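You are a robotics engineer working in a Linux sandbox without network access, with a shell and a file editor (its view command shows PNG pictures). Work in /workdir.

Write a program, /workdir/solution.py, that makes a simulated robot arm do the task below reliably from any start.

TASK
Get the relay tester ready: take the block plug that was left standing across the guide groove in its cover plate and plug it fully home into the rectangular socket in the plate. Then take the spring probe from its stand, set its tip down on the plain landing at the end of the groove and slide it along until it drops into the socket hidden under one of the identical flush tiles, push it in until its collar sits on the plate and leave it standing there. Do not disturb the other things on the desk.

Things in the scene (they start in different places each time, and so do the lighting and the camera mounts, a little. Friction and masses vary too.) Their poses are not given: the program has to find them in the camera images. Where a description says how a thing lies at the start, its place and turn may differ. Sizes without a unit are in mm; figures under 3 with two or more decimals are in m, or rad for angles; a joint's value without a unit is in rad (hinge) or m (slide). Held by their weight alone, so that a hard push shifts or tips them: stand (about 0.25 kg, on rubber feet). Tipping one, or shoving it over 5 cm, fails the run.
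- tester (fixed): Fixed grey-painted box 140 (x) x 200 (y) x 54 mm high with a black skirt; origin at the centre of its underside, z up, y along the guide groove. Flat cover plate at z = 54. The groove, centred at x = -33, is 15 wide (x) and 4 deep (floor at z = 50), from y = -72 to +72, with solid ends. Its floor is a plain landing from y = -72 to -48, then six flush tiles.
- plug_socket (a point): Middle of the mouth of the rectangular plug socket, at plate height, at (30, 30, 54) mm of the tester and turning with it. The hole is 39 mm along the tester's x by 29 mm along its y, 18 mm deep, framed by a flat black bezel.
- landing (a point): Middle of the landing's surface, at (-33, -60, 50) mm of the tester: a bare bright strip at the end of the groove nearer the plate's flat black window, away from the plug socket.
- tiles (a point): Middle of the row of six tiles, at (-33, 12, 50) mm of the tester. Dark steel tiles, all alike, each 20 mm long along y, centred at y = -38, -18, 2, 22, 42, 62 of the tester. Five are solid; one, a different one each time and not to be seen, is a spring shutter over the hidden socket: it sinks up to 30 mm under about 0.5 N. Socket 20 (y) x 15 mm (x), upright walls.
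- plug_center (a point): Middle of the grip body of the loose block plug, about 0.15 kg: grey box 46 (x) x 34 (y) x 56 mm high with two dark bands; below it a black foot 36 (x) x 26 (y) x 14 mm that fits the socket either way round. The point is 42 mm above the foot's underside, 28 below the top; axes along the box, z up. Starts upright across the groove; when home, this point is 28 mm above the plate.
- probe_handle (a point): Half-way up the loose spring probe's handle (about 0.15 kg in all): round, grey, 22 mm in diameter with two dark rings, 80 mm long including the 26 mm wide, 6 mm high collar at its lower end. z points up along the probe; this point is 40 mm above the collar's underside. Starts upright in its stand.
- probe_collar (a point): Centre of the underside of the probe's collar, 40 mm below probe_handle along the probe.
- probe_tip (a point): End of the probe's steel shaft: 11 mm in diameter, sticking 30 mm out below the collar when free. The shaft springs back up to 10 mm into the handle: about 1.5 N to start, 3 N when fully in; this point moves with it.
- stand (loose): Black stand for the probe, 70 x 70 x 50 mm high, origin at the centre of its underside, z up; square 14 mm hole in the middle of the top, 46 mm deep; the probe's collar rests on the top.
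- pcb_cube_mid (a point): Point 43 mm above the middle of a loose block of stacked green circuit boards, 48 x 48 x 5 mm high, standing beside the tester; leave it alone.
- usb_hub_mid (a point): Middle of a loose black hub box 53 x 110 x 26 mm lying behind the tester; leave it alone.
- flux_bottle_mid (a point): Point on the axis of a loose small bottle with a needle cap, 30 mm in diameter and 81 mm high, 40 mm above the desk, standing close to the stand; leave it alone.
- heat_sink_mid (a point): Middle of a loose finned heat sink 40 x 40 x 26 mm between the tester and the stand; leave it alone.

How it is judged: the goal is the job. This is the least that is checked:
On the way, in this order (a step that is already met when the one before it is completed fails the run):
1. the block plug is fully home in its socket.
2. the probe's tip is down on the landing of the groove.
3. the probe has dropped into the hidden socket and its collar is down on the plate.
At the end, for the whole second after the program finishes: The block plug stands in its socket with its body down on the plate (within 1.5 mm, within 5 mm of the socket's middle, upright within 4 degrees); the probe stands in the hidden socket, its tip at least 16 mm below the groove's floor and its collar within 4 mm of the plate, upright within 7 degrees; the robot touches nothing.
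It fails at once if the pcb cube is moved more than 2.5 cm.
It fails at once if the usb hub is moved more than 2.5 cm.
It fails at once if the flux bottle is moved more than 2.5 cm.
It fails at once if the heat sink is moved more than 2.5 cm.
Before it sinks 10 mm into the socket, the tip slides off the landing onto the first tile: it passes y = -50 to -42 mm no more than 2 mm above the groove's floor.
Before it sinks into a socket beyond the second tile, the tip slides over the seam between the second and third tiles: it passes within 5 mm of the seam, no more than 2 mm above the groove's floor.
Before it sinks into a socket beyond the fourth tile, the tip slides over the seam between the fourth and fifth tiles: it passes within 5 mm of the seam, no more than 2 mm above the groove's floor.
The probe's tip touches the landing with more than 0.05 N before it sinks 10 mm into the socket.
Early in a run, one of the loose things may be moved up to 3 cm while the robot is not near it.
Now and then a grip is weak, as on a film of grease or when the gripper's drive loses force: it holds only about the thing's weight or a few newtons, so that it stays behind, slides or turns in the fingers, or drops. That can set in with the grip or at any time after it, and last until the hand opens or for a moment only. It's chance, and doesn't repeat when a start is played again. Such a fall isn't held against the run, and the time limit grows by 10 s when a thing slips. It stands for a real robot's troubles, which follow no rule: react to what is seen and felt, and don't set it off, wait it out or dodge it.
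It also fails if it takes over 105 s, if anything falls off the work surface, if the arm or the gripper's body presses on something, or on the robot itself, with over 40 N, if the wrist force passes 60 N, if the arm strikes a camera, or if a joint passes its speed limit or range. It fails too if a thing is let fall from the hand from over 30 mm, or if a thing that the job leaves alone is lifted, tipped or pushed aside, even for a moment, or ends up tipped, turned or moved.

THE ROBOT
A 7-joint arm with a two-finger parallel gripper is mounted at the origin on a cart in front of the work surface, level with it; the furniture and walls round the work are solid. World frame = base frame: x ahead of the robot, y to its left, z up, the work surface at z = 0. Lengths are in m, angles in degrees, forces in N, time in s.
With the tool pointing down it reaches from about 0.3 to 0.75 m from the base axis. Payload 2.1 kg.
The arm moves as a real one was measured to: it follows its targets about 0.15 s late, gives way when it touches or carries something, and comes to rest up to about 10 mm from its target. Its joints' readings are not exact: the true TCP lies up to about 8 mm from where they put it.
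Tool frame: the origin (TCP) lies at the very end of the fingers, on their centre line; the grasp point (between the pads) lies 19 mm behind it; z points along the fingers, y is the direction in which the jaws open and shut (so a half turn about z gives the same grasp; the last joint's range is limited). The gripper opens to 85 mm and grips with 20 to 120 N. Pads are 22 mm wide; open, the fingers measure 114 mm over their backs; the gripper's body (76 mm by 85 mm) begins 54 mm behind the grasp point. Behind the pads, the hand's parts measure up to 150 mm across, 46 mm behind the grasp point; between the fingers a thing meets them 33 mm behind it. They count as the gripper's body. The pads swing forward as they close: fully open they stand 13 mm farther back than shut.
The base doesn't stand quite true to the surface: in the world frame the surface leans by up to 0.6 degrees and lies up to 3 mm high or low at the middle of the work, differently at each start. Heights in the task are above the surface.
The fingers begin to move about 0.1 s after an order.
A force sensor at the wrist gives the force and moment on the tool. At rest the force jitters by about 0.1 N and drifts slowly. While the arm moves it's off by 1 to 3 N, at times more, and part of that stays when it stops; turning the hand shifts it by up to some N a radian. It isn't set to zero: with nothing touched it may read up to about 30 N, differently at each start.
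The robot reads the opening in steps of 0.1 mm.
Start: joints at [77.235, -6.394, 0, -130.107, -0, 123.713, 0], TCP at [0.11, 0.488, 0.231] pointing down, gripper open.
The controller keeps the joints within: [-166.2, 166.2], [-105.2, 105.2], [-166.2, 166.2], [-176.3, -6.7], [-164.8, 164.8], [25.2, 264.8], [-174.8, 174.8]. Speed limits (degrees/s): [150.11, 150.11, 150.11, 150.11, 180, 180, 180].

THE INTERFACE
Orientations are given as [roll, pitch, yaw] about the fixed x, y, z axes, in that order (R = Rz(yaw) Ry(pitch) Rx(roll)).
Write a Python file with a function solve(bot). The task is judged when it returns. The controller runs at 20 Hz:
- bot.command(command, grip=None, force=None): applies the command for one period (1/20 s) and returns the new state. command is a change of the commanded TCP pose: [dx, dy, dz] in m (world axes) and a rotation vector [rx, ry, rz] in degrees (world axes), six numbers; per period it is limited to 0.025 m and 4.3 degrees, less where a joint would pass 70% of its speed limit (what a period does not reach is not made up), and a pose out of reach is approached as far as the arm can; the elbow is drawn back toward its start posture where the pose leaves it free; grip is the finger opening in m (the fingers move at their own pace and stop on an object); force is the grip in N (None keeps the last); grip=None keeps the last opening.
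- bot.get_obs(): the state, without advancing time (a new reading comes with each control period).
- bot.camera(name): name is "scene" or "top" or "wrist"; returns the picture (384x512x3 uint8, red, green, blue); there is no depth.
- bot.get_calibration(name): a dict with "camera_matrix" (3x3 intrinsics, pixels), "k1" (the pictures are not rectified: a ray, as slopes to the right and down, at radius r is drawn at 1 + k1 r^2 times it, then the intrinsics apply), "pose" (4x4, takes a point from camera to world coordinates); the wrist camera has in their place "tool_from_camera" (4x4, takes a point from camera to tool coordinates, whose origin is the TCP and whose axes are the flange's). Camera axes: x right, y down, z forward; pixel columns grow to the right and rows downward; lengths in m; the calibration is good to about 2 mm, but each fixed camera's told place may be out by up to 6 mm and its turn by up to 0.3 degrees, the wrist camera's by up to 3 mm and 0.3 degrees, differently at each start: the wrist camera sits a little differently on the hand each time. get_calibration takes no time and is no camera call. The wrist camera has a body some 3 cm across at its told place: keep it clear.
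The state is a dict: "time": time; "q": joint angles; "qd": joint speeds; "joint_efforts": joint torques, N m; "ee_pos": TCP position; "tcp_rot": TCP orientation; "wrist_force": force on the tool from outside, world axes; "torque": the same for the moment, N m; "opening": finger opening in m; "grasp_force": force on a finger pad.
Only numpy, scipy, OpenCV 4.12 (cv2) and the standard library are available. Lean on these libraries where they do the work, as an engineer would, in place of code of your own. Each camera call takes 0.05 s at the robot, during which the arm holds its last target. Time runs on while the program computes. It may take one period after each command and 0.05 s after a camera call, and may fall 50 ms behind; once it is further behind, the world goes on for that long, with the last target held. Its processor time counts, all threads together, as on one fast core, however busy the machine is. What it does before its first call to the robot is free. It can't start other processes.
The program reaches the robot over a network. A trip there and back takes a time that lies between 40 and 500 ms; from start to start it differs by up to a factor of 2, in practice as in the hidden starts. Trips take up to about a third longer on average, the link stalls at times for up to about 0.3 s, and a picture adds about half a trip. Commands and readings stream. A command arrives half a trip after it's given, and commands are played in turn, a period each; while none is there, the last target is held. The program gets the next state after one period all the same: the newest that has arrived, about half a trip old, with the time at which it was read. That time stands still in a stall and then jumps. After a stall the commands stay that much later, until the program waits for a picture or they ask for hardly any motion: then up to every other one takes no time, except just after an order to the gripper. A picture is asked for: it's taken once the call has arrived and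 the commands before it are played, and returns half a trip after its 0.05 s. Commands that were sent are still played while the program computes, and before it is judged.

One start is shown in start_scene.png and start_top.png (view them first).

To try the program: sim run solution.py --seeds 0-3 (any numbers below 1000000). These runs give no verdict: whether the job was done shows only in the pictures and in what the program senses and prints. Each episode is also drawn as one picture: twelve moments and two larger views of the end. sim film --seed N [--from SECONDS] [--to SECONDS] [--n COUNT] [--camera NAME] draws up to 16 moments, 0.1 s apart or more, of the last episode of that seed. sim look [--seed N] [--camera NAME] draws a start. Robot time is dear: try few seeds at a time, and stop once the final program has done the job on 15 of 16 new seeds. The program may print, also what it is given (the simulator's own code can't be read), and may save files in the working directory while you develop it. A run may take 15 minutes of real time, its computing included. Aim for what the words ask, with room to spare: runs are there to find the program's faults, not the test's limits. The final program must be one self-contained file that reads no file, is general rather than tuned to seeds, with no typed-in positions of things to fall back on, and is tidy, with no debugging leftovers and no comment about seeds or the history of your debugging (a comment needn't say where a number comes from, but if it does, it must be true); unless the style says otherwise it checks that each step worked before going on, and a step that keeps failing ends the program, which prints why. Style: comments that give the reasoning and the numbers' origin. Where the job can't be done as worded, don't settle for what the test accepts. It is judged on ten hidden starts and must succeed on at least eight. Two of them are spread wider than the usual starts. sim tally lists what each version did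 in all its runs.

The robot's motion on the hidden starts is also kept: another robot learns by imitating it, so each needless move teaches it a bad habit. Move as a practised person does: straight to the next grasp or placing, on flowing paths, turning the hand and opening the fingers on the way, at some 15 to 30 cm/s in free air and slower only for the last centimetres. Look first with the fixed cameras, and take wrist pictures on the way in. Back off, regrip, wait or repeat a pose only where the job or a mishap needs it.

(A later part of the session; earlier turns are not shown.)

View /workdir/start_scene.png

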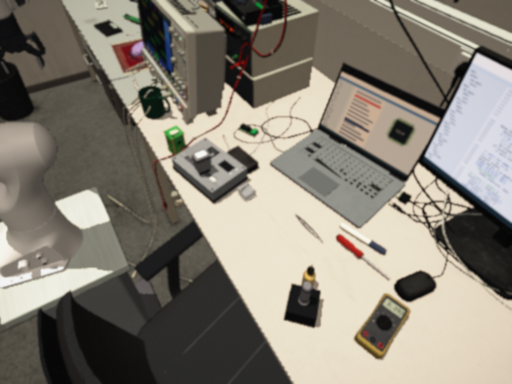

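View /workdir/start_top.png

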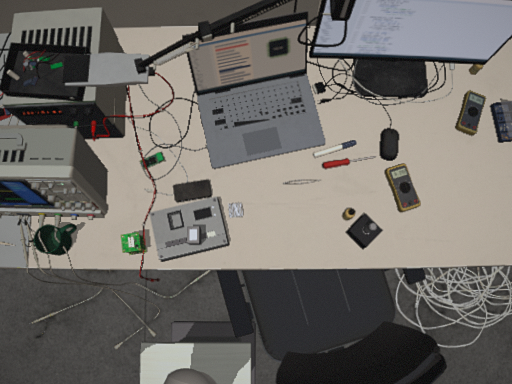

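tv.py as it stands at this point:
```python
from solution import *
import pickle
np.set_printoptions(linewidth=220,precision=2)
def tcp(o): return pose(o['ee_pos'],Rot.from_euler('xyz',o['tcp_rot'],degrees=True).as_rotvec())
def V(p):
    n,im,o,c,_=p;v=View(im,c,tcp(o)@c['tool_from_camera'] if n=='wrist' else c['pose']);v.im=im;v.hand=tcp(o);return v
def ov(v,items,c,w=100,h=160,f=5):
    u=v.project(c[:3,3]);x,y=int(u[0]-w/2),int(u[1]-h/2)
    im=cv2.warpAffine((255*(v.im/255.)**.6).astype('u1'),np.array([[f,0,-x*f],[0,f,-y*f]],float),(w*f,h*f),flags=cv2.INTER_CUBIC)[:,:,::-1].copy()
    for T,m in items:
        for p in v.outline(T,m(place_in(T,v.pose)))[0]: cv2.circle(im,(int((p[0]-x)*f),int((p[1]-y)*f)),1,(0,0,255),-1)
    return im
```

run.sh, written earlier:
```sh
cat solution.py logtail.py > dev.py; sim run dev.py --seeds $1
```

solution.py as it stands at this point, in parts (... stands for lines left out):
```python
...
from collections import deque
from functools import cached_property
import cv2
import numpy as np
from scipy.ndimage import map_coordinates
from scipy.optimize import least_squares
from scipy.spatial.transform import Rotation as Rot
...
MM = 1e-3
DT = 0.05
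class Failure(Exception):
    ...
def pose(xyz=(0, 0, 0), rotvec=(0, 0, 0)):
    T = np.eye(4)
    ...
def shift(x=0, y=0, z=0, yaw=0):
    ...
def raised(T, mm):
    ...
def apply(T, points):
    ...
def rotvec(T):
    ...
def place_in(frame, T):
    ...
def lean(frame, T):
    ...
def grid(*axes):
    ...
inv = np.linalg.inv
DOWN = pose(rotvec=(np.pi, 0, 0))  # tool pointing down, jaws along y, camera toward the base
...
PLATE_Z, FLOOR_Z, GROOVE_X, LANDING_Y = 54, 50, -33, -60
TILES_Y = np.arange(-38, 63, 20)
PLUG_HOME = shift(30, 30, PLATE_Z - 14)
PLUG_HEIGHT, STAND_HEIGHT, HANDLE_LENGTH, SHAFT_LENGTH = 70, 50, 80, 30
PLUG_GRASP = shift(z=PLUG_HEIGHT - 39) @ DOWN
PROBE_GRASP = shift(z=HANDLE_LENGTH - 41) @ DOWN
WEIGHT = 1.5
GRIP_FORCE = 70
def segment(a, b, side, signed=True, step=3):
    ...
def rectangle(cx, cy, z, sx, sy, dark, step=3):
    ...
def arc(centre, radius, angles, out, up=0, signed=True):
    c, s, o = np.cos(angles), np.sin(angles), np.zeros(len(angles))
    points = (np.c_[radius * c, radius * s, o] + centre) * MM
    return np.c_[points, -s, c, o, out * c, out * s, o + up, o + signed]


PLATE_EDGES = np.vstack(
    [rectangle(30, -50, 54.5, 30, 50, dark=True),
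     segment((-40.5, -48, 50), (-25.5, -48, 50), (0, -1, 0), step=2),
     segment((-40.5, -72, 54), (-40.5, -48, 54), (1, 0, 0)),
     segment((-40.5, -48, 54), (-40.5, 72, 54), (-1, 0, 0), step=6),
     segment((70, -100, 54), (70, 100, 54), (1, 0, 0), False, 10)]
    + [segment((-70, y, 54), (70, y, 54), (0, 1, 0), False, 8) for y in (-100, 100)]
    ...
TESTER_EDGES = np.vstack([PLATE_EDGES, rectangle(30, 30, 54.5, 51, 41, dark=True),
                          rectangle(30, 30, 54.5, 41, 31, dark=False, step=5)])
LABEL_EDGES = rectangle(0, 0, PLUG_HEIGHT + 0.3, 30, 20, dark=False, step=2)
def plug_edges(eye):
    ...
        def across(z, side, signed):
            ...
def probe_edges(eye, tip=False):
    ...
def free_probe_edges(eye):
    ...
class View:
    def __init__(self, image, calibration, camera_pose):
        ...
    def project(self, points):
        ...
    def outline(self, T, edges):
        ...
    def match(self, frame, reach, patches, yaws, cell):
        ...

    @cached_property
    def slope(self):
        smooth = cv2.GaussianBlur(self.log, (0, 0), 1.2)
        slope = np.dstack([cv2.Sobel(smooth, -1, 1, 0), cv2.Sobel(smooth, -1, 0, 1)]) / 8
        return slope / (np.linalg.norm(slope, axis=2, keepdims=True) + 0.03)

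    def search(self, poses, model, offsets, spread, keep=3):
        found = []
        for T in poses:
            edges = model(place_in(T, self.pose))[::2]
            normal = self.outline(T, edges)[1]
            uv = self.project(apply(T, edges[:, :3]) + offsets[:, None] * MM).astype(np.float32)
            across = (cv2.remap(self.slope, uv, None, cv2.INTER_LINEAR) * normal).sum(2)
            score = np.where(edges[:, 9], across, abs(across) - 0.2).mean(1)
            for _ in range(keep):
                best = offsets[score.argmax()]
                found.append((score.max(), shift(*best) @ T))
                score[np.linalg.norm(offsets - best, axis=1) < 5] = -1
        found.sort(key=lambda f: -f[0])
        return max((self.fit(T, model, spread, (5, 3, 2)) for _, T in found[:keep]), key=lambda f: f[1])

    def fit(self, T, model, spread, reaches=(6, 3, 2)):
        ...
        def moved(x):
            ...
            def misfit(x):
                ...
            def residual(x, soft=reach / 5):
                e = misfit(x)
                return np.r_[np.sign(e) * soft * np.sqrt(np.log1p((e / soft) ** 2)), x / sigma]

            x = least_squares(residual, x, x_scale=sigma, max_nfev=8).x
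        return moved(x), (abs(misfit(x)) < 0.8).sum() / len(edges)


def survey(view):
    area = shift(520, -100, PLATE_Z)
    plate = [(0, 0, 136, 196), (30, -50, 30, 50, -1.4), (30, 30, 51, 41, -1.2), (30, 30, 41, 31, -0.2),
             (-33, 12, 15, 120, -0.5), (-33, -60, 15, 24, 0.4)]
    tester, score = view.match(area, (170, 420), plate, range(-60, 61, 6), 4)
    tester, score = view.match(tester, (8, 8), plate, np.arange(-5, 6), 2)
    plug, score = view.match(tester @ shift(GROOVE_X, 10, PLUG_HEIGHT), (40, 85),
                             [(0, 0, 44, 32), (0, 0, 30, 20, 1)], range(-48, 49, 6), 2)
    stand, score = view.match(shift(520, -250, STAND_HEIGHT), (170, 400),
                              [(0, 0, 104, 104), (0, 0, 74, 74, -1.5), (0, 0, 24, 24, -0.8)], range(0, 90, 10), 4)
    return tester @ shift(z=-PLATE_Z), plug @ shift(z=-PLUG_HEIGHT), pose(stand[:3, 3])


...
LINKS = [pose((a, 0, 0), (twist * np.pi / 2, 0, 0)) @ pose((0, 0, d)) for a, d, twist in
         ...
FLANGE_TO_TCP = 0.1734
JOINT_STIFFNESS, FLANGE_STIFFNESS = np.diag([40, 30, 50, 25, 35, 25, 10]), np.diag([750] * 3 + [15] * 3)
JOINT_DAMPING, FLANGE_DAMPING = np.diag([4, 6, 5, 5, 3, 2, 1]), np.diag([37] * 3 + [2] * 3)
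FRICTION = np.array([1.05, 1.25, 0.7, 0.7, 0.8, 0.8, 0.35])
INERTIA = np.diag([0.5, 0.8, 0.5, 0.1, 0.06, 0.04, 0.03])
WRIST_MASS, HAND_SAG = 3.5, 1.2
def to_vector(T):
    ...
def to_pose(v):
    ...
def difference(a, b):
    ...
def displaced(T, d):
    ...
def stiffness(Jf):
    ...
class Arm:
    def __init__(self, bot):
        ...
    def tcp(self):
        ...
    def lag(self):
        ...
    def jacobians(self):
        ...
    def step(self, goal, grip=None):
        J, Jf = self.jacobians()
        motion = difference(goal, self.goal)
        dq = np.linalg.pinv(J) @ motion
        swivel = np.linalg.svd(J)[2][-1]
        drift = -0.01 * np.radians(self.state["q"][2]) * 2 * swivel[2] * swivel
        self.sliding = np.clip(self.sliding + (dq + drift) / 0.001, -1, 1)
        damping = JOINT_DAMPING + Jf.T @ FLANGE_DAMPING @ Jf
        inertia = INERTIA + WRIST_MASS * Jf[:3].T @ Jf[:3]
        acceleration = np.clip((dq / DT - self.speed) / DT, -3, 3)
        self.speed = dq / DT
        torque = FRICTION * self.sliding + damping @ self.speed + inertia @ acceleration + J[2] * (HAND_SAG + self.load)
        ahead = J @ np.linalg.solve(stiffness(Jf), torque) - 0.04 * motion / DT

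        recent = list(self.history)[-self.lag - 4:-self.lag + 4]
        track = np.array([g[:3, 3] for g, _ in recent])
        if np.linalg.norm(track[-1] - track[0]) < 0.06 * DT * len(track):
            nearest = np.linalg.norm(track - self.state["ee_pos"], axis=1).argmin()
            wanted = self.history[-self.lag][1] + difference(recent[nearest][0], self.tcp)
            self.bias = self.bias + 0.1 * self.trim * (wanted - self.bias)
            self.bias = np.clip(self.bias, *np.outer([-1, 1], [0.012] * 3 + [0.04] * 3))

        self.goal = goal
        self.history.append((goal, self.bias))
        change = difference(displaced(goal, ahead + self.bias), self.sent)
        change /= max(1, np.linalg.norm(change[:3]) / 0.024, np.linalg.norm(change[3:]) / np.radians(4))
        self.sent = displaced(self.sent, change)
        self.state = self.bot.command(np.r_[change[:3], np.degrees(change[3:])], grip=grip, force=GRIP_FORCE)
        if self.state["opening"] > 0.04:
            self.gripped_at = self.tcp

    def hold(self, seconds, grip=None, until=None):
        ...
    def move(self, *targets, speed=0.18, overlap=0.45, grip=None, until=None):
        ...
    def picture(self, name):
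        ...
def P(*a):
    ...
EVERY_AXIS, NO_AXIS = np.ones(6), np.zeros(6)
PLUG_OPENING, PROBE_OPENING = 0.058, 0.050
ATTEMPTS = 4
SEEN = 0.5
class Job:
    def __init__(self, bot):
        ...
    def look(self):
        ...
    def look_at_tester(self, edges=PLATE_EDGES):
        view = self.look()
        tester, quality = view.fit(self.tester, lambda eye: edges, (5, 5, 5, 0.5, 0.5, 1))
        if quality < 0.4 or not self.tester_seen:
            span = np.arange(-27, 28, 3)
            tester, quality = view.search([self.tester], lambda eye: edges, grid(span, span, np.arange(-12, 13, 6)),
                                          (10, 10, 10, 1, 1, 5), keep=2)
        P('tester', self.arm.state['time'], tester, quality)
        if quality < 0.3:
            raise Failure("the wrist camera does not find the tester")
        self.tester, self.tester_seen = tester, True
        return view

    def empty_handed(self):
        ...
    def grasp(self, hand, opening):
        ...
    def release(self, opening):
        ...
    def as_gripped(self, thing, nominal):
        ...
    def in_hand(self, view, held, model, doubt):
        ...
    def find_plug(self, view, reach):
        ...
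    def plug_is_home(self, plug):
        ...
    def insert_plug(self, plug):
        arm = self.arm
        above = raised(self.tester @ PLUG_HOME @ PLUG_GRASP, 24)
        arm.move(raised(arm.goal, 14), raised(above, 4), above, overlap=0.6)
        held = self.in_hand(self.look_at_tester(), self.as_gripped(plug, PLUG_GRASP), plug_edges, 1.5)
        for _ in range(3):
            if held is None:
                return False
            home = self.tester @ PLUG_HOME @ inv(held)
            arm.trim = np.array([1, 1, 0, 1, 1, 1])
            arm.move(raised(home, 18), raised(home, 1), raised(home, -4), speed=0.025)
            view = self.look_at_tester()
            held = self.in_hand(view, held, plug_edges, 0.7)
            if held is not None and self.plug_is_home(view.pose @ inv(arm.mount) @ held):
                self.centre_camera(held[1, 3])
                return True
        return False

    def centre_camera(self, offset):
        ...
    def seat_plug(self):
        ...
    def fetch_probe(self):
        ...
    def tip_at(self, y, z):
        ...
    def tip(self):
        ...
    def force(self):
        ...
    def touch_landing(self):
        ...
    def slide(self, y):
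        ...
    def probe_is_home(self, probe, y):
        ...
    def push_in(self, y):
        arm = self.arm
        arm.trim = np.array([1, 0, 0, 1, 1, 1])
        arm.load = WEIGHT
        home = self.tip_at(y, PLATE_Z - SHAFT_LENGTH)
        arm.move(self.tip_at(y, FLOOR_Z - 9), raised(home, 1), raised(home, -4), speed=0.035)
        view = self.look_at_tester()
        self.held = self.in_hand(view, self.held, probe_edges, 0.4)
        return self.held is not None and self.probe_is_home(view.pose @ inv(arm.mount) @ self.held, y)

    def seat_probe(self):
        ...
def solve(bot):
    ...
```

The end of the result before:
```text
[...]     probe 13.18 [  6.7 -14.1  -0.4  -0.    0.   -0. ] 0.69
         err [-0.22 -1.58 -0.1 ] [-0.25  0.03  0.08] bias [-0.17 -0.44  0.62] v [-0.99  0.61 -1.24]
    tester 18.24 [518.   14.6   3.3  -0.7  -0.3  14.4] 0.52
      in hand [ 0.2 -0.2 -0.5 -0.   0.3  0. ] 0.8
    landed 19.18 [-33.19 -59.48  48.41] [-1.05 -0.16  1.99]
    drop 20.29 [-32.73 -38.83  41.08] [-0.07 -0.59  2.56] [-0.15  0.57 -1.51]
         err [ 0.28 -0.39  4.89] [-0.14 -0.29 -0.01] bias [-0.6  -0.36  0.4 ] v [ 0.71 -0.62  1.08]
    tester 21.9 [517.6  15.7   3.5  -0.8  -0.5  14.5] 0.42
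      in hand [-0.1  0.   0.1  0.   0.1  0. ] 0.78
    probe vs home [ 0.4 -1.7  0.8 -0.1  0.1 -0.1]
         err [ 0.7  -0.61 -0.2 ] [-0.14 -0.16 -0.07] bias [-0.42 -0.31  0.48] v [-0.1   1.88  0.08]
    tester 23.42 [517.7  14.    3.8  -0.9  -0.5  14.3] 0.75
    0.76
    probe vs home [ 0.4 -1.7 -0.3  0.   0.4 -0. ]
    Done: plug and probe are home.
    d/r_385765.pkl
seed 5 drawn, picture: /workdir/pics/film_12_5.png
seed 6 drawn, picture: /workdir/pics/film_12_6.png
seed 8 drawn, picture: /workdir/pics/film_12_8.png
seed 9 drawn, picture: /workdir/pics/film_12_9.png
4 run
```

```bash
cd /workdir; cat > edlib.py <<'E'
s=open('solution.py').read()
def R(a,b):
    global s
    assert s.count(a)>=1,a
    s=s.replace(a,b)
def between(a,b,new):
    global s
    i=s.index(a);j=s.index(b,i);s=s[:i]+new+s[j:]
def save(): open('solution.py','w').write(s)
E
cat > ed.py <<'E'
from edlib import *
R("""     segment((70, -100, 54), (70, 100, 54), (1, 0, 0), False, 10)]
""","""     segment((-25.5, -72, 50), (-25.5, -48, 50), (-1, 0, 0), False, 4),
     segment((-40.5, -72, 52), (-25.5, -72, 52), (0, 1, 0), False, 4)]
    + [segment((x, -100, 54), (x, 100, 54), (1, 0, 0), False, 10) for x in (-70, 70)]
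""")
R("edges = model(place_in(T, self.pose))[::2]","edges = model(place_in(T, self.pose))[::1 if len(offsets) < 1000 else 2]")
R("def search(self, poses, model, offsets, spread, keep=3):","def search(self, poses, model, offsets, spread, keep=3):")
R("axis=1) < 5] = -1","axis=1) < 3.5] = -1")
R("self.fit(T, model, spread, (5, 3, 2))","self.fit(T, model, spread, (4, 2.5, 2))")
between("        tester, quality = view.fit(self.tester","        P('tester'","""        tester, quality = find_tester(view, self.tester, edges, self.tester_seen)
""")
R("quality < 0.3:","quality < 0.25:")
R("def survey(view):",'''def find_tester(view, guess, edges, seen_before):
    if not seen_before:
        span = np.arange(-27, 28, 3)
        return view.search([guess], lambda eye: edges, grid(span, span, np.arange(-12, 17, 7)), (10, 10, 10, 1, 1, 5))
    span = np.arange(-7.5, 8, 1.25)
    return view.search([guess], lambda eye: edges, grid(span, span, (-2.5, 0, 2.5)), (3, 3, 3, 0.4, 0.4, 0.7), keep=2)


def survey(view):''')
between("        recent = list","            nearest =","""        recent = list(self.history)[-self.lag - 8:-self.lag + 3]
        track = np.array([g[:3, 3] for g, _ in recent])
        if np.linalg.norm(np.diff(track, axis=0), axis=1).max() < 0.05 * DT:
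""")
R("maxlen=24","maxlen=24")
R("raised(home, -4)","raised(home, -3)")
save()
E
python3 ed.py; cat > t6.py <<'E'
from tv import *
import glob,time
rng=np.random.default_rng(0)
for f in sorted(glob.glob('d/r_*.pkl')):
    L,PP=pickle.load(open(f,'rb'));vs=[V(p) for p in PP]
    T0,_,_=survey(vs[0]);T1,q=find_tester(vs[1],T0,TESTER_EDGES,False)
    bad=0
    for i in range(6):
        T,_=find_tester(vs[1],shift(*rng.uniform(-10,10,2),rng.uniform(-8,4))@T0@shift(yaw=rng.uniform(-2,2)),TESTER_EDGES,False);bad+=np.linalg.norm(place_in(T1,T))>1.5
    out='%s %.2f bad%d |'%(f,q,bad)
    for v in vs[2:]:
        if v.hand[1,3]<T1[1,3]-.15: continue
        t=time.time();A,q=find_tester(v,T1,PLATE_EDGES,True);t=time.time()-t;e=[]
        for i in range(6):
            T,_=find_tester(v,A@pose(rng.uniform(-1,1,3)*[.004,.006,.002],np.radians(rng.uniform(-.6,.6,3))),PLATE_EDGES,True)
            e.append(np.linalg.norm(place_in(A@shift(0,0,54),T@shift(0,0,54))))
        out+=' %.2f(%.1f)'%(q,max(e))
    print(out,'%.3f'%t)
E
OMP_NUM_THREADS=1 python3 t6.py
```

```text
d/r_10290.pkl 0.82 bad0 | 0.82(0.1) 0.79(0.1) 0.58(0.9) 0.72(0.3) 0.89(0.3) 0.048
d/r_172210.pkl 0.82 bad0 | 0.83(0.1) 0.75(0.2) 0.54(0.7) 0.36(0.4) 0.74(0.4) 0.048
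d/r_208920.pkl 0.82 bad0 | 0.85(0.1) 0.80(0.1) 0.50(0.6) 0.53(0.2) 0.74(0.4) 0.83(0.3) 0.80(0.2) 0.86(0.1) 0.047
d/r_382013.pkl 0.80 bad0 | 0.81(0.1) 0.77(0.1) 0.78(0.1) 0.53(0.6) 0.43(0.4) 0.79(0.4) 0.049
d/r_385765.pkl 0.83 bad0 | 0.81(0.1) 0.74(0.1) 0.52(0.4) 0.48(0.3) 0.75(0.4) 0.049
```

```bash
cd /workdir; bash run.sh 10-17 > o1.txt; grep -v -e ' err ' -e '^    tester' -e drawn o1.txt
```

```text
seed 10: ran (25.94 s, 0.96 s of it while the program computed)
  peaks (forces smoothed over 0.04 s; joint_speed as a share of its limit): {'wrist_N': 6.5, 'joint_speed': 0.36}
  printed:
    plug [-32.8  30.8  54.1   0.   -0.  -17.2] 0.84
      in hand [-0.3 -2.7 -0.3 -0.  -0.4 -0. ] 0.82
      in hand [-0.3 -0.   0.2 -0.   0.1  0. ] 0.83
    plug vs home [ 0.7 -0.2  0.6  0.2 -0.  -0. ]
    probe 13.72 [  7.3 -10.6  -1.7  -0.   -0.1  -0. ] 0.81
      in hand [ 0.8  0.1 -0.5  0.1  0.3 -0. ] 0.73
    landed 19.68 [-33.05 -60.07  48.31] [-0.29  0.48  1.96]
    drop 20.87 [-32.55 -41.28  42.63] [ 0.02 -0.59  2.66] [ 0.3   0.33 -2.32]
      in hand [-0.   0.2  0.2  0.1  0.   0. ] 0.73
    probe vs home [ 0.9 -2.5  1.3 -0.1 -0.1  0. ]
    0.76
    probe vs home [ 1.  -1.8  0.4  0.1  0.3  0. ]
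    Done: plug and probe are home.
    d/r_235549.pkl
seed 11: ran (25.93 s, 0.91 s of it while the program computed)
  peaks (forces smoothed over 0.04 s; joint_speed as a share of its limit): {'wrist_N': 4.79, 'joint_speed': 0.28}
  printed:
    plug [-32.9 -36.6  54.1   0.    0.   -2.3] 0.85
      in hand [-1.2 -0.1  0.4  0.  -0.1 -0.1] 0.78
      in hand [-0.3 -0.   0.2  0.   0.1 -0. ] 0.85
    plug vs home [ 0.9 -0.4  0.6 -0.   0.1  0.1]
    probe 12.72 [ 8.9 -3.7 -0.2 -0.  -0.  -0. ] 0.81
      in hand [-0.6 -0.1 -0.3 -0.   0.3  0. ] 0.81
    landed 17.94 [-33.02 -59.03  48.41] [-0.6  -0.04  2.05]
    drop 21.23 [-33.86  19.47  42.57] [ 0.03 -0.83  2.71] [ 0.07  0.68 -2.44]
      in hand [-0.4  0.1  0.2  0.   0.1  0. ] 0.72
    probe vs home [ 2.3 -1.6  0.7 -0.  -0.2 -0. ]
    0.76
    probe vs home [ 1.5 -1.5  0.  -0.2  0.4  0. ]
    Done: plug and probe are home.
    d/r_570266.pkl
seed 12: ran (26.87 s, 0.92 s of it while the program computed)
  peaks (forces smoothed over 0.04 s; joint_speed as a share of its limit): {'wrist_N': 7.71, 'joint_speed': 0.22}
  printed:
    plug [-32.7  29.5  54.   -0.    0.  -12.9] 0.87
      in hand [-1.5 -1.1 -0.5 -0.  -0.1 -0.5] 0.79
      in hand [-0.2 -0.   0.2 -0.   0.1 -0.1] 0.78
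    plug vs home [ 0.4  0.1  0.5  0.2  0.1 -0.3]
    probe 12.98 [  8.5 -10.8  -1.9  -0.   -0.1  -0. ] 0.82
      in hand [ 0.2  0.2 -0.6  0.1  0.3 -0. ] 0.78
    landed 18.86 [-33.16 -60.17  47.96] [-0.17  0.56  1.9 ]
    drop 22.15 [-34.53  21.46  41.7 ] [ 0.1  -0.56  2.95] [-0.16  0.7  -2.82]
      in hand [-0.2 -0.1  0.2  0.   0.1  0. ] 0.76
    probe vs home [ 2.6 -2.1  1.   0.  -0.1 -0. ]
    0.81
    probe vs home [ 2.4 -1.8 -0.3  0.  -0.2  0. ]
    Done: plug and probe are home.
    d/r_290856.pkl
seed 13: ran (25.53 s, 0.91 s of it while the program computed)
  peaks (forces smoothed over 0.04 s; joint_speed as a share of its limit): {'wrist_N': 6.52, 'joint_speed': 0.3}
  printed:
    plug [-32.3 -30.   54.1   0.    0.  -14.2] 0.9
      in hand [ 0.   0.6  0.2 -0.  -0.1 -0. ] 0.84
      in hand [-0.2 -0.   0.2 -0.   0.1 -0. ] 0.83
    plug vs home [ 0.6 -0.1  0.3 -0.  -0.2 -0. ]
    probe 13.51 [-0.7 -6.7 -0.8  0.  -0.   0. ] 0.76
      in hand [ 0.1  0.1  0.2  0.   0.2 -0. ] 0.73
    landed 18.99 [-32.78 -59.56  48.05] [-0.11 -0.12  1.68]
    drop 20.24 [-33.13 -40.15  41.68] [ 0.24 -0.09  2.91] [ 0.11  0.34 -2.76]
      in hand [-0.1  0.1  0.2  0.   0.   0. ] 0.77
    probe vs home [ 0.2 -2.9  1.1 -0.2  0.   0. ]
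    0.88
    probe vs home [ 0.5 -2.7 -0.3 -0.1  0.4  0. ]
    Done: plug and probe are home.
    d/r_174050.pkl
seed 14: ran (25.37 s, 0.92 s of it while the program computed)
  peaks (forces smoothed over 0.04 s; joint_speed as a share of its limit): {'wrist_N': 5.85, 'joint_speed': 0.23}
  printed:
    plug [-32.8 -17.2  54.1   0.    0.    4.9] 0.86
      in hand [ 0.2 -0.1  0.4 -0.  -0.2 -0.1] 0.84
      in hand [-0.3 -0.   0.2 -0.   0.1 -0. ] 0.85
    plug vs home [ 0.2 -0.3  0.6  0.1 -0.  -0. ]
    probe 13.02 [-4.1 -5.3 -1.3 -0.  -0.  -0. ] 0.65
      in hand [ 0.2 -0.  -0.1 -0.   0.5  0. ] 0.75
    landed 18.57 [-32.97 -59.64  48.74] [-0.29  0.6   1.39]
    drop 20.52 [-34.97 -17.91  41.29] [ 0.14 -0.87  2.71] [-0.04  0.76 -2.77]
      in hand [-0.   0.   0.2  0.   0.   0. ] 0.74
    probe vs home [ 1.4 -2.   0.9 -0.1 -0.1 -0.1]
    0.76
    probe vs home [ 1.4 -1.7  0.7 -0.1  0.2  0. ]
    Done: plug and probe are home.
    d/r_477294.pkl
seed 15: ran (15.36 s, 0.7 s of it while the program computed)
  peaks (forces smoothed over 0.04 s; joint_speed as a share of its limit): {'wrist_N': 5.08, 'joint_speed': 0.26}
  printed:
    plug [-33.1 -10.9  54.1   0.    0.   -8.1] 0.79
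      in hand [-1.3 -3.5 -0.6 -0.   0.1  0.1] 0.76
      in hand [-0.3 -0.   0.3 -0.   0.1 -0.1] 0.78
    plug vs home [ 0.6  0.3  0.2 -0.   0.   0. ]
    probe 13.85 [ 13.5 -11.3  -0.4  -0.   -0.   -0. ] 0.46
    Stopped: the probe is not in its stand
    d/r_162204.pkl
seed 16: ran (27.72 s, 0.92 s of it while the program computed)
  peaks (forces smoothed over 0.04 s; joint_speed as a share of its limit): {'wrist_N': 8.71, 'joint_speed': 0.24}
  printed:
    plug [-31.9  19.5  54.   -0.    0.  -12.2] 0.89
      in hand [-0.8 -1.3 -0.2  0.  -0.2 -0.1] 0.85
      in hand [-0.4 -0.   0.3 -0.   0.1  0. ] 0.85
    plug vs home [ 0.6  0.3  0.3  0.2  0.  -0. ]
    probe 13.17 [  9.6 -10.8  -0.3  -0.    0.   -0. ] 0.64
      in hand [-0.2  0.1  0.5  0.1  0.4 -0. ] 0.7
    landed 19.08 [-33.17 -59.94  48.79] [-0.75 -0.01  1.42]
    drop 23.03 [-33.99  40.47  42.19] [-0.12 -0.62  3.02] [ 0.19  0.51 -2.93]
      in hand [-0.1  0.  -0.1  0.1  0.1  0. ] 0.72
    probe vs home [ 2.3 -1.8  1.5 -0.2 -0.1 -0.1]
    0.74
    probe vs home [ 2.1 -1.9  0.1 -0.1  0.2  0. ]
    Done: plug and probe are home.
    d/r_414634.pkl
seed 17: ran (27.92 s, 0.9 s of it while the program computed)
  peaks (forces smoothed over 0.04 s; joint_speed as a share of its limit): {'wrist_N': 6.65, 'joint_speed': 0.36}
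  printed:
    plug [-31.6   6.7  54.    0.    0.    7.5] 0.89
      in hand [ 0.2 -1.4  0.3  0.  -0.3 -0.3] 0.74
      in hand [-0.3 -0.   0.2 -0.   0.1 -0. ] 0.82
    plug vs home [ 0.6  0.   0.3 -0.   0.  -0. ]
    probe 14.05 [  9.1 -12.2  -0.1  -0.    0.    0. ] 0.68
      in hand [ 0.  -0.3 -0.  -0.1  0.3  0. ] 0.78
    landed 20.15 [-32.53 -60.    47.67] [-0.1  -0.01  1.75]
    drop 22.9 [-34.76   1.75  41.72] [ 0.09 -0.63  2.78] [-0.43  0.71 -2.91]
      in hand [-0.  0. -0. -0.  0. -0.] 0.77
    probe vs home [ 2.1 -3.2  0.6 -0.1 -0.2  0. ]
    0.84
    probe vs home [ 2.  -3.6  0.2 -0.3  0.4 -0. ]
    Done: plug and probe are home.
    d/r_959453.pkl
8 run
```

```bash
cd /workdir; sim tally; cat > t7.py <<'E'
from tv import *
import glob
o=[]
for f in sorted(glob.glob('d/r_*.pkl')):
    L,PP=pickle.load(open(f,'rb'))
    g=np.array([l[0]['grasp_force'] for l in L]);op=np.array([l[0]['opening'] for l in L])
    m=(op<.035)&(np.roll(op,3)<.035)&(np.roll(op,-3)<.035)&(abs(op-np.roll(op,3))<.001)&(abs(op-np.roll(op,-3))<.001)
    v=min((V(p) for p in PP[1:]),key=lambda v:v.hand[1,3])
    X,q=v.search([v.hand@shift(z=75)@inv(PROBE_GRASP)],probe_edges,grid(range(-44,45,2),range(-44,45,2),[0]),(10,10,2,.2,.2,.01))
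    X2,q2=v.fit(X,probe_edges,(10,10,10,.2,.2,.01))
    print(f,g[m].min(),round(q,2),round(q2,2),place_in(X,X2))
    o.append((q,ov(v,[(X,probe_edges)],X@shift(z=40),w=100,h=100)))
o.sort(key=lambda a:a[0]);o=[a[1] for a in o]
cv2.imwrite('m.png',np.vstack([np.hstack(o[:3]),np.hstack(o[3:6])]))
E
python3 t7.py
```

View /workdir/m.png

```text
version 1, p0.py: 1 runs, on seeds 0; peak wrist force 0 N, highest fall 0 mm, largest shift of a thing to be left alone 0 mm
version 2, p1.py: 1 runs, on seeds 0; peak wrist force 1 N, highest fall 0 mm, largest shift of a thing to be left alone 0 mm
version 3, dev.py: 1 runs, on seeds 0; peak wrist force 11 N, highest fall 0 mm, largest shift of a thing to be left alone 0 mm
version 4, dev.py: 4 runs, on seeds 1-4; peak wrist force 12 N, highest fall 0 mm, largest shift of a thing to be left alone 0 mm
version 5, dev.py: 1 runs, on seeds 7; peak wrist force 9 N, highest fall 0 mm, largest shift of a thing to be left alone 0 mm
version 6, dev.py: 4 runs, on seeds 5-6,8-9; peak wrist force 18 N, highest fall 0 mm, largest shift of a thing to be left alone 0 mm
version 7, dev.py: 8 runs, on seeds 10-17; peak wrist force 9 N, highest fall 0 mm, largest shift of a thing to be left alone 0 mm
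The program as it stands hasn't run.
d/r_10290.pkl 18.340579569339752 0.77 0.77 [ 0.4  -0.01 -1.05]
d/r_162204.pkl 70.21246075630188 0.47 0.5 [ 0.55 -0.02 -1.07]
d/r_172210.pkl 68.3182369864926 0.69 0.76 [ 0.66 -0.06 -1.32]
d/r_174050.pkl 68.35477329790592 0.8 0.78 [ 0.48  0.04 -1.25]
d/r_208920.pkl 68.32617916166782 0.85 0.84 [ 0.51 -0.06 -1.28]
d/r_235549.pkl 68.19793199189007 0.85 0.85 [ 1.07 -0.06 -2.58]
d/r_290856.pkl 68.2758396025747 0.81 0.82 [ 0.78 -0.04 -1.78]
d/r_382013.pkl 68.18206910043955 0.69 0.69 [ 0.57 -0.08 -1.28]
d/r_385765.pkl 68.3536581764929 0.66 0.66 [ 0.18 -0.05 -0.44]
d/r_414634.pkl 68.34084558533505 0.65 0.65 [ 0.09 -0.03 -0.27]
d/r_477294.pkl 68.32648828625679 0.65 0.69 [ 1.85  0.   -6.82]
d/r_570266.pkl 52.607890631770715 0.81 0.81 [-0.01 -0.02  0.03]
d/r_959453.pkl 68.33979121875018 0.68 0.66 [ 0.11 -0.03 -0.32]
```

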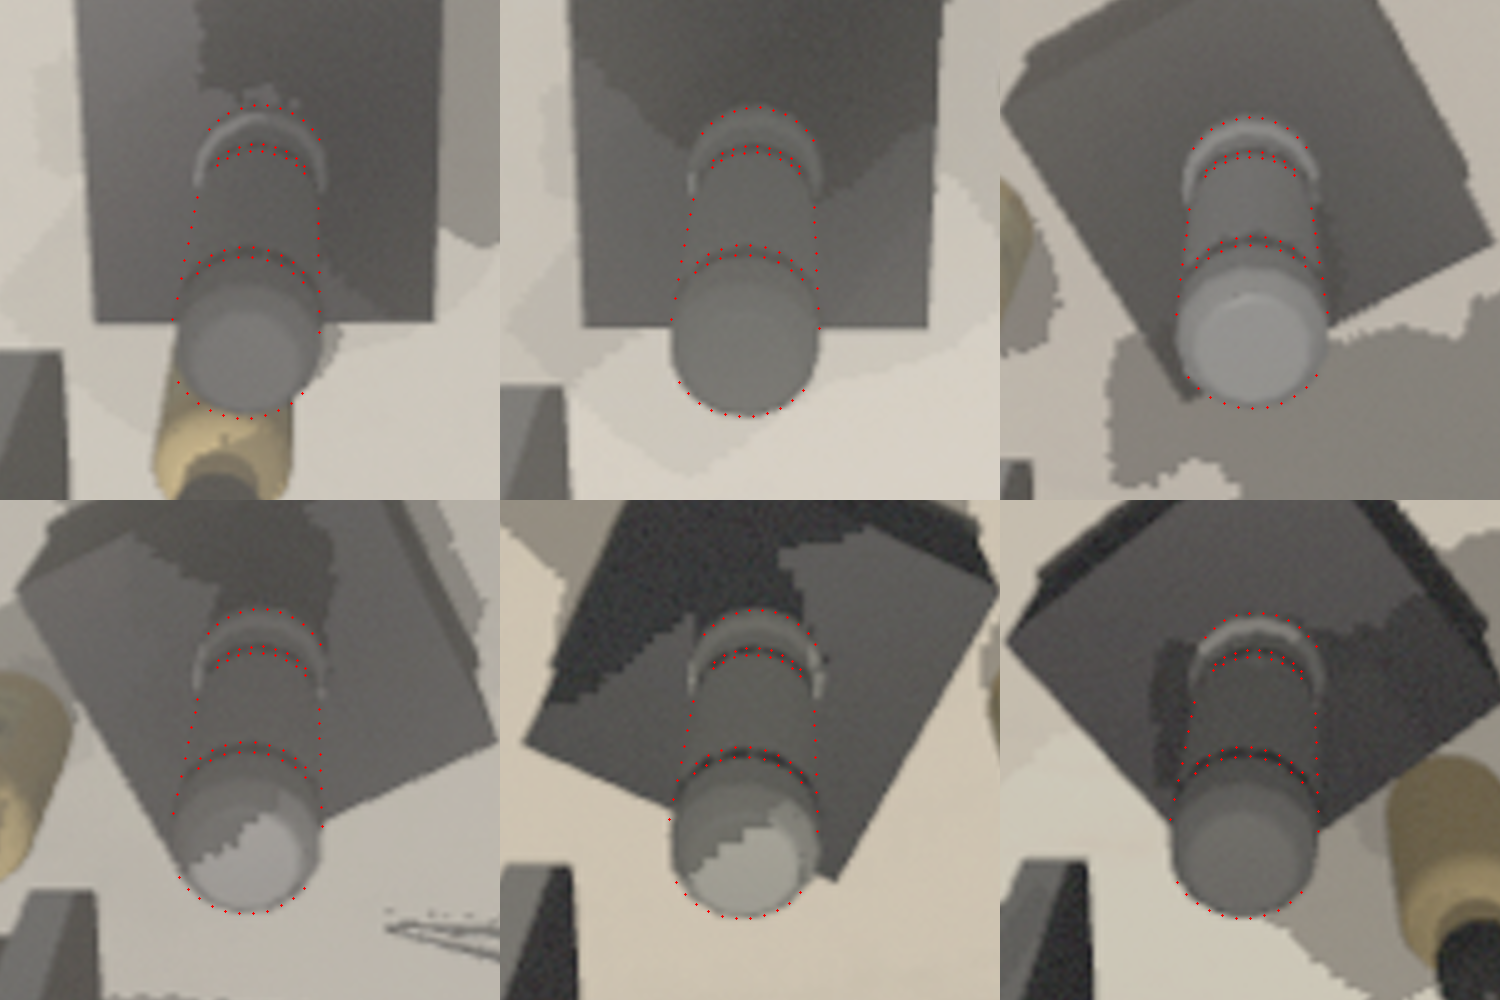

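```bash
cd /workdir; cat > t8.py <<'E'
from tv import *
import glob
for f in ['d/r_10290.pkl','d/r_570266.pkl']:
    L,PP=pickle.load(open(f,'rb'))
    print(' '.join('%.1f:%.0f/%.1f'%(l[0]['time'],l[0]['grasp_force'],l[0]['opening']*1e3) for l in L if l[0]['opening']<.036 and l[0]['grasp_force']<65))
for f in sorted(glob.glob('d/r_*.pkl')):
    L,PP=pickle.load(open(f,'rb'));vs=[V(p) for p in PP[1:]]
    v=min(vs,key=lambda v:v.hand[1,3]);G=grid(range(-44,45,2),range(-44,45,2),[0])
    qs=[v.search([shift(*d)@v.hand@shift(z=75)@inv(PROBE_GRASP)],probe_edges,G,(10,10,2,.2,.2,.01))[1] for d in[(0,0),(0,80),(0,-90),(-70,0)]]
    qs+=[vs[0].search([vs[0].hand@shift(z=75)@inv(PROBE_GRASP)],probe_edges,G,(10,10,2,.2,.2,.01))[1]]
    qp=[vs[0].search([shift(*d)@vs[0].hand@shift(z=80)@inv(PLUG_GRASP)@shift(yaw=a) for a in range(-45,46,9)],plug_edges,G,(10,10,.5,.2,.2,20))[1] for d in [(0,0),(0,-75),(0,75)]]
    print(np.array(qs),np.array(qp))
E
python3 t8.py
```

```text
6.7:25/33.6 7.6:38/33.6 7.6:22/33.8 7.6:19/33.8 7.7:19/33.8 7.7:19/33.8 7.8:19/33.8 7.9:19/33.8 7.9:19/33.8 8.5:19/33.8 8.5:19/33.8 8.6:19/33.8 8.6:19/33.8 8.7:19/33.8 8.7:19/33.8 8.8:19/33.8 8.8:19/33.8 8.9:19/33.8 8.9:19/33.8 8.9:19/33.8 9.0:19/33.8 9.1:19/33.8 9.1:19/33.8 9.2:19/33.8 9.2:19/33.8 9.2:19/33.8 9.3:19/33.8 9.4:19/33.8 9.4:19/33.8 9.5:19/33.8 9.5:19/33.8 9.6:19/33.8 9.6:19/33.8 9.7:19/33.8 9.7:19/33.8 10.3:18/33.8 10.4:18/33.8 10.4:18/33.8 10.5:18/33.8 10.5:18/33.8 10.6:18/33.8 10.6:18/33.8 10.7:0/34.3 15.0:0/33.0 15.0:0/27.9 25.9:38/20.9 26.0:0/31.1
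14.2:0/35.5 14.2:0/27.9 14.3:46/20.9 17.2:55/20.6 17.2:54/20.6 17.3:54/20.6 17.3:54/20.6 17.4:54/20.6 17.4:54/20.6 17.5:54/20.6 17.5:54/20.6 17.6:54/20.6 17.6:54/20.6 17.7:54/20.6 17.7:54/20.6 17.8:54/20.6 17.8:54/20.6 17.9:54/20.6 17.9:54/20.7 18.0:54/20.7 18.0:54/20.7 18.1:54/20.7 18.1:54/20.7 18.2:54/20.7 18.2:54/20.7 18.3:54/20.7 18.3:54/20.7 18.4:54/20.7 18.4:54/20.7 18.5:54/20.7 18.5:54/20.7 18.6:54/20.7 18.6:54/20.7 18.7:54/20.7 18.7:54/20.7 18.8:54/20.7 18.8:54/20.7 18.9:54/20.7 18.9:54/20.7 19.0:54/20.7 19.0:54/20.7 19.1:54/20.7 19.1:54/20.7 19.2:54/20.7 19.2:54/20.7 19.3:54/20.7 19.3:54/20.7 19.4:54/20.7 19.4:54/20.7 19.5:54/20.7 19.5:54/20.7 19.6:54/20.7 19.6:54/20.7 19.7:54/20.7 19.7:54/20.7 19.8:54/20.7 19.8:54/20.7 19.9:54/20.7 19.9:54/20.7 20.0:54/20.7 20.0:54/20.7 20.1:54/20.7 20.1:54/20.7 20.2:54/20.7 20.2:54/20.7 20.3:54/20.7 20.3:54/20.7 20.3:54/20.7 20.4:54/20.7 20.5:54/20.7 20.5:54/20.7 20.6:54/20.7 20.6:54/20.7 20.7:54/20.7 20.7:54/20.7 20.8:54/20.7 20.8:54/20.7 20.9:54/20.7 20.9:54/20.7 21.0:54/20.7 21.0:54/20.7 21.1:54/20.7 21.1:54/20.7 21.2:53/20.7 21.2:53/20.7 21.3:53/20.7 21.3:53/20.7 21.4:53/20.7 21.4:53/20.7 21.5:53/20.7 21.5:53/20.7 21.6:53/20.7 21.6:53/20.7 21.7:53/20.7 21.7:53/20.7 21.8:53/20.7 21.8:53/20.7 21.9:53/20.7 21.9:53/20.7 22.0:53/20.7 22.0:53/20.7 22.1:53/20.7 22.1:53/20.7 22.2:53/20.7 22.2:53/20.7 22.3:53/20.7 22.3:54/20.7 22.4:54/20.7 22.9:54/20.7 23.0:54/20.7 23.0:54/20.7 23.1:54/20.7 23.1:54/20.7 23.2:54/20.7 23.2:54/20.7 23.3:0/29.0
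[0.77 0.39 0.15 0.19 0.27] [0.71 0.3  0.29]
[0.47 0.11 0.22 0.18 0.22] [0.61 0.32 0.18]
[0.69 0.19 0.15 0.18 0.28] [0.61 0.25 0.36]
[0.8  0.24 0.16 0.27 0.24] [0.54 0.32 0.59]
[0.85 0.42 0.2  0.31 0.23] [0.49 0.33 0.37]
[0.85 0.16 0.34 0.23 0.23] [0.55 0.29 0.36]
[0.81 0.11 0.3  0.31 0.24] [0.52 0.3  0.36]
[0.69 0.42 0.24 0.2  0.26] [0.46 0.22 0.25]
[0.66 0.18 0.3  0.19 0.2 ] [0.71 0.19 0.61]
[0.65 0.28 0.22 0.18 0.22] [0.51 0.27 0.23]
[0.65 0.18 0.3  0.2  0.24] [0.7  0.27 0.27]
[0.81 0.41 0.24 0.16 0.26] [0.84 0.3  0.13]
[0.68 0.34 0.2  0.24 0.19] [0.57 0.27 0.35]
```

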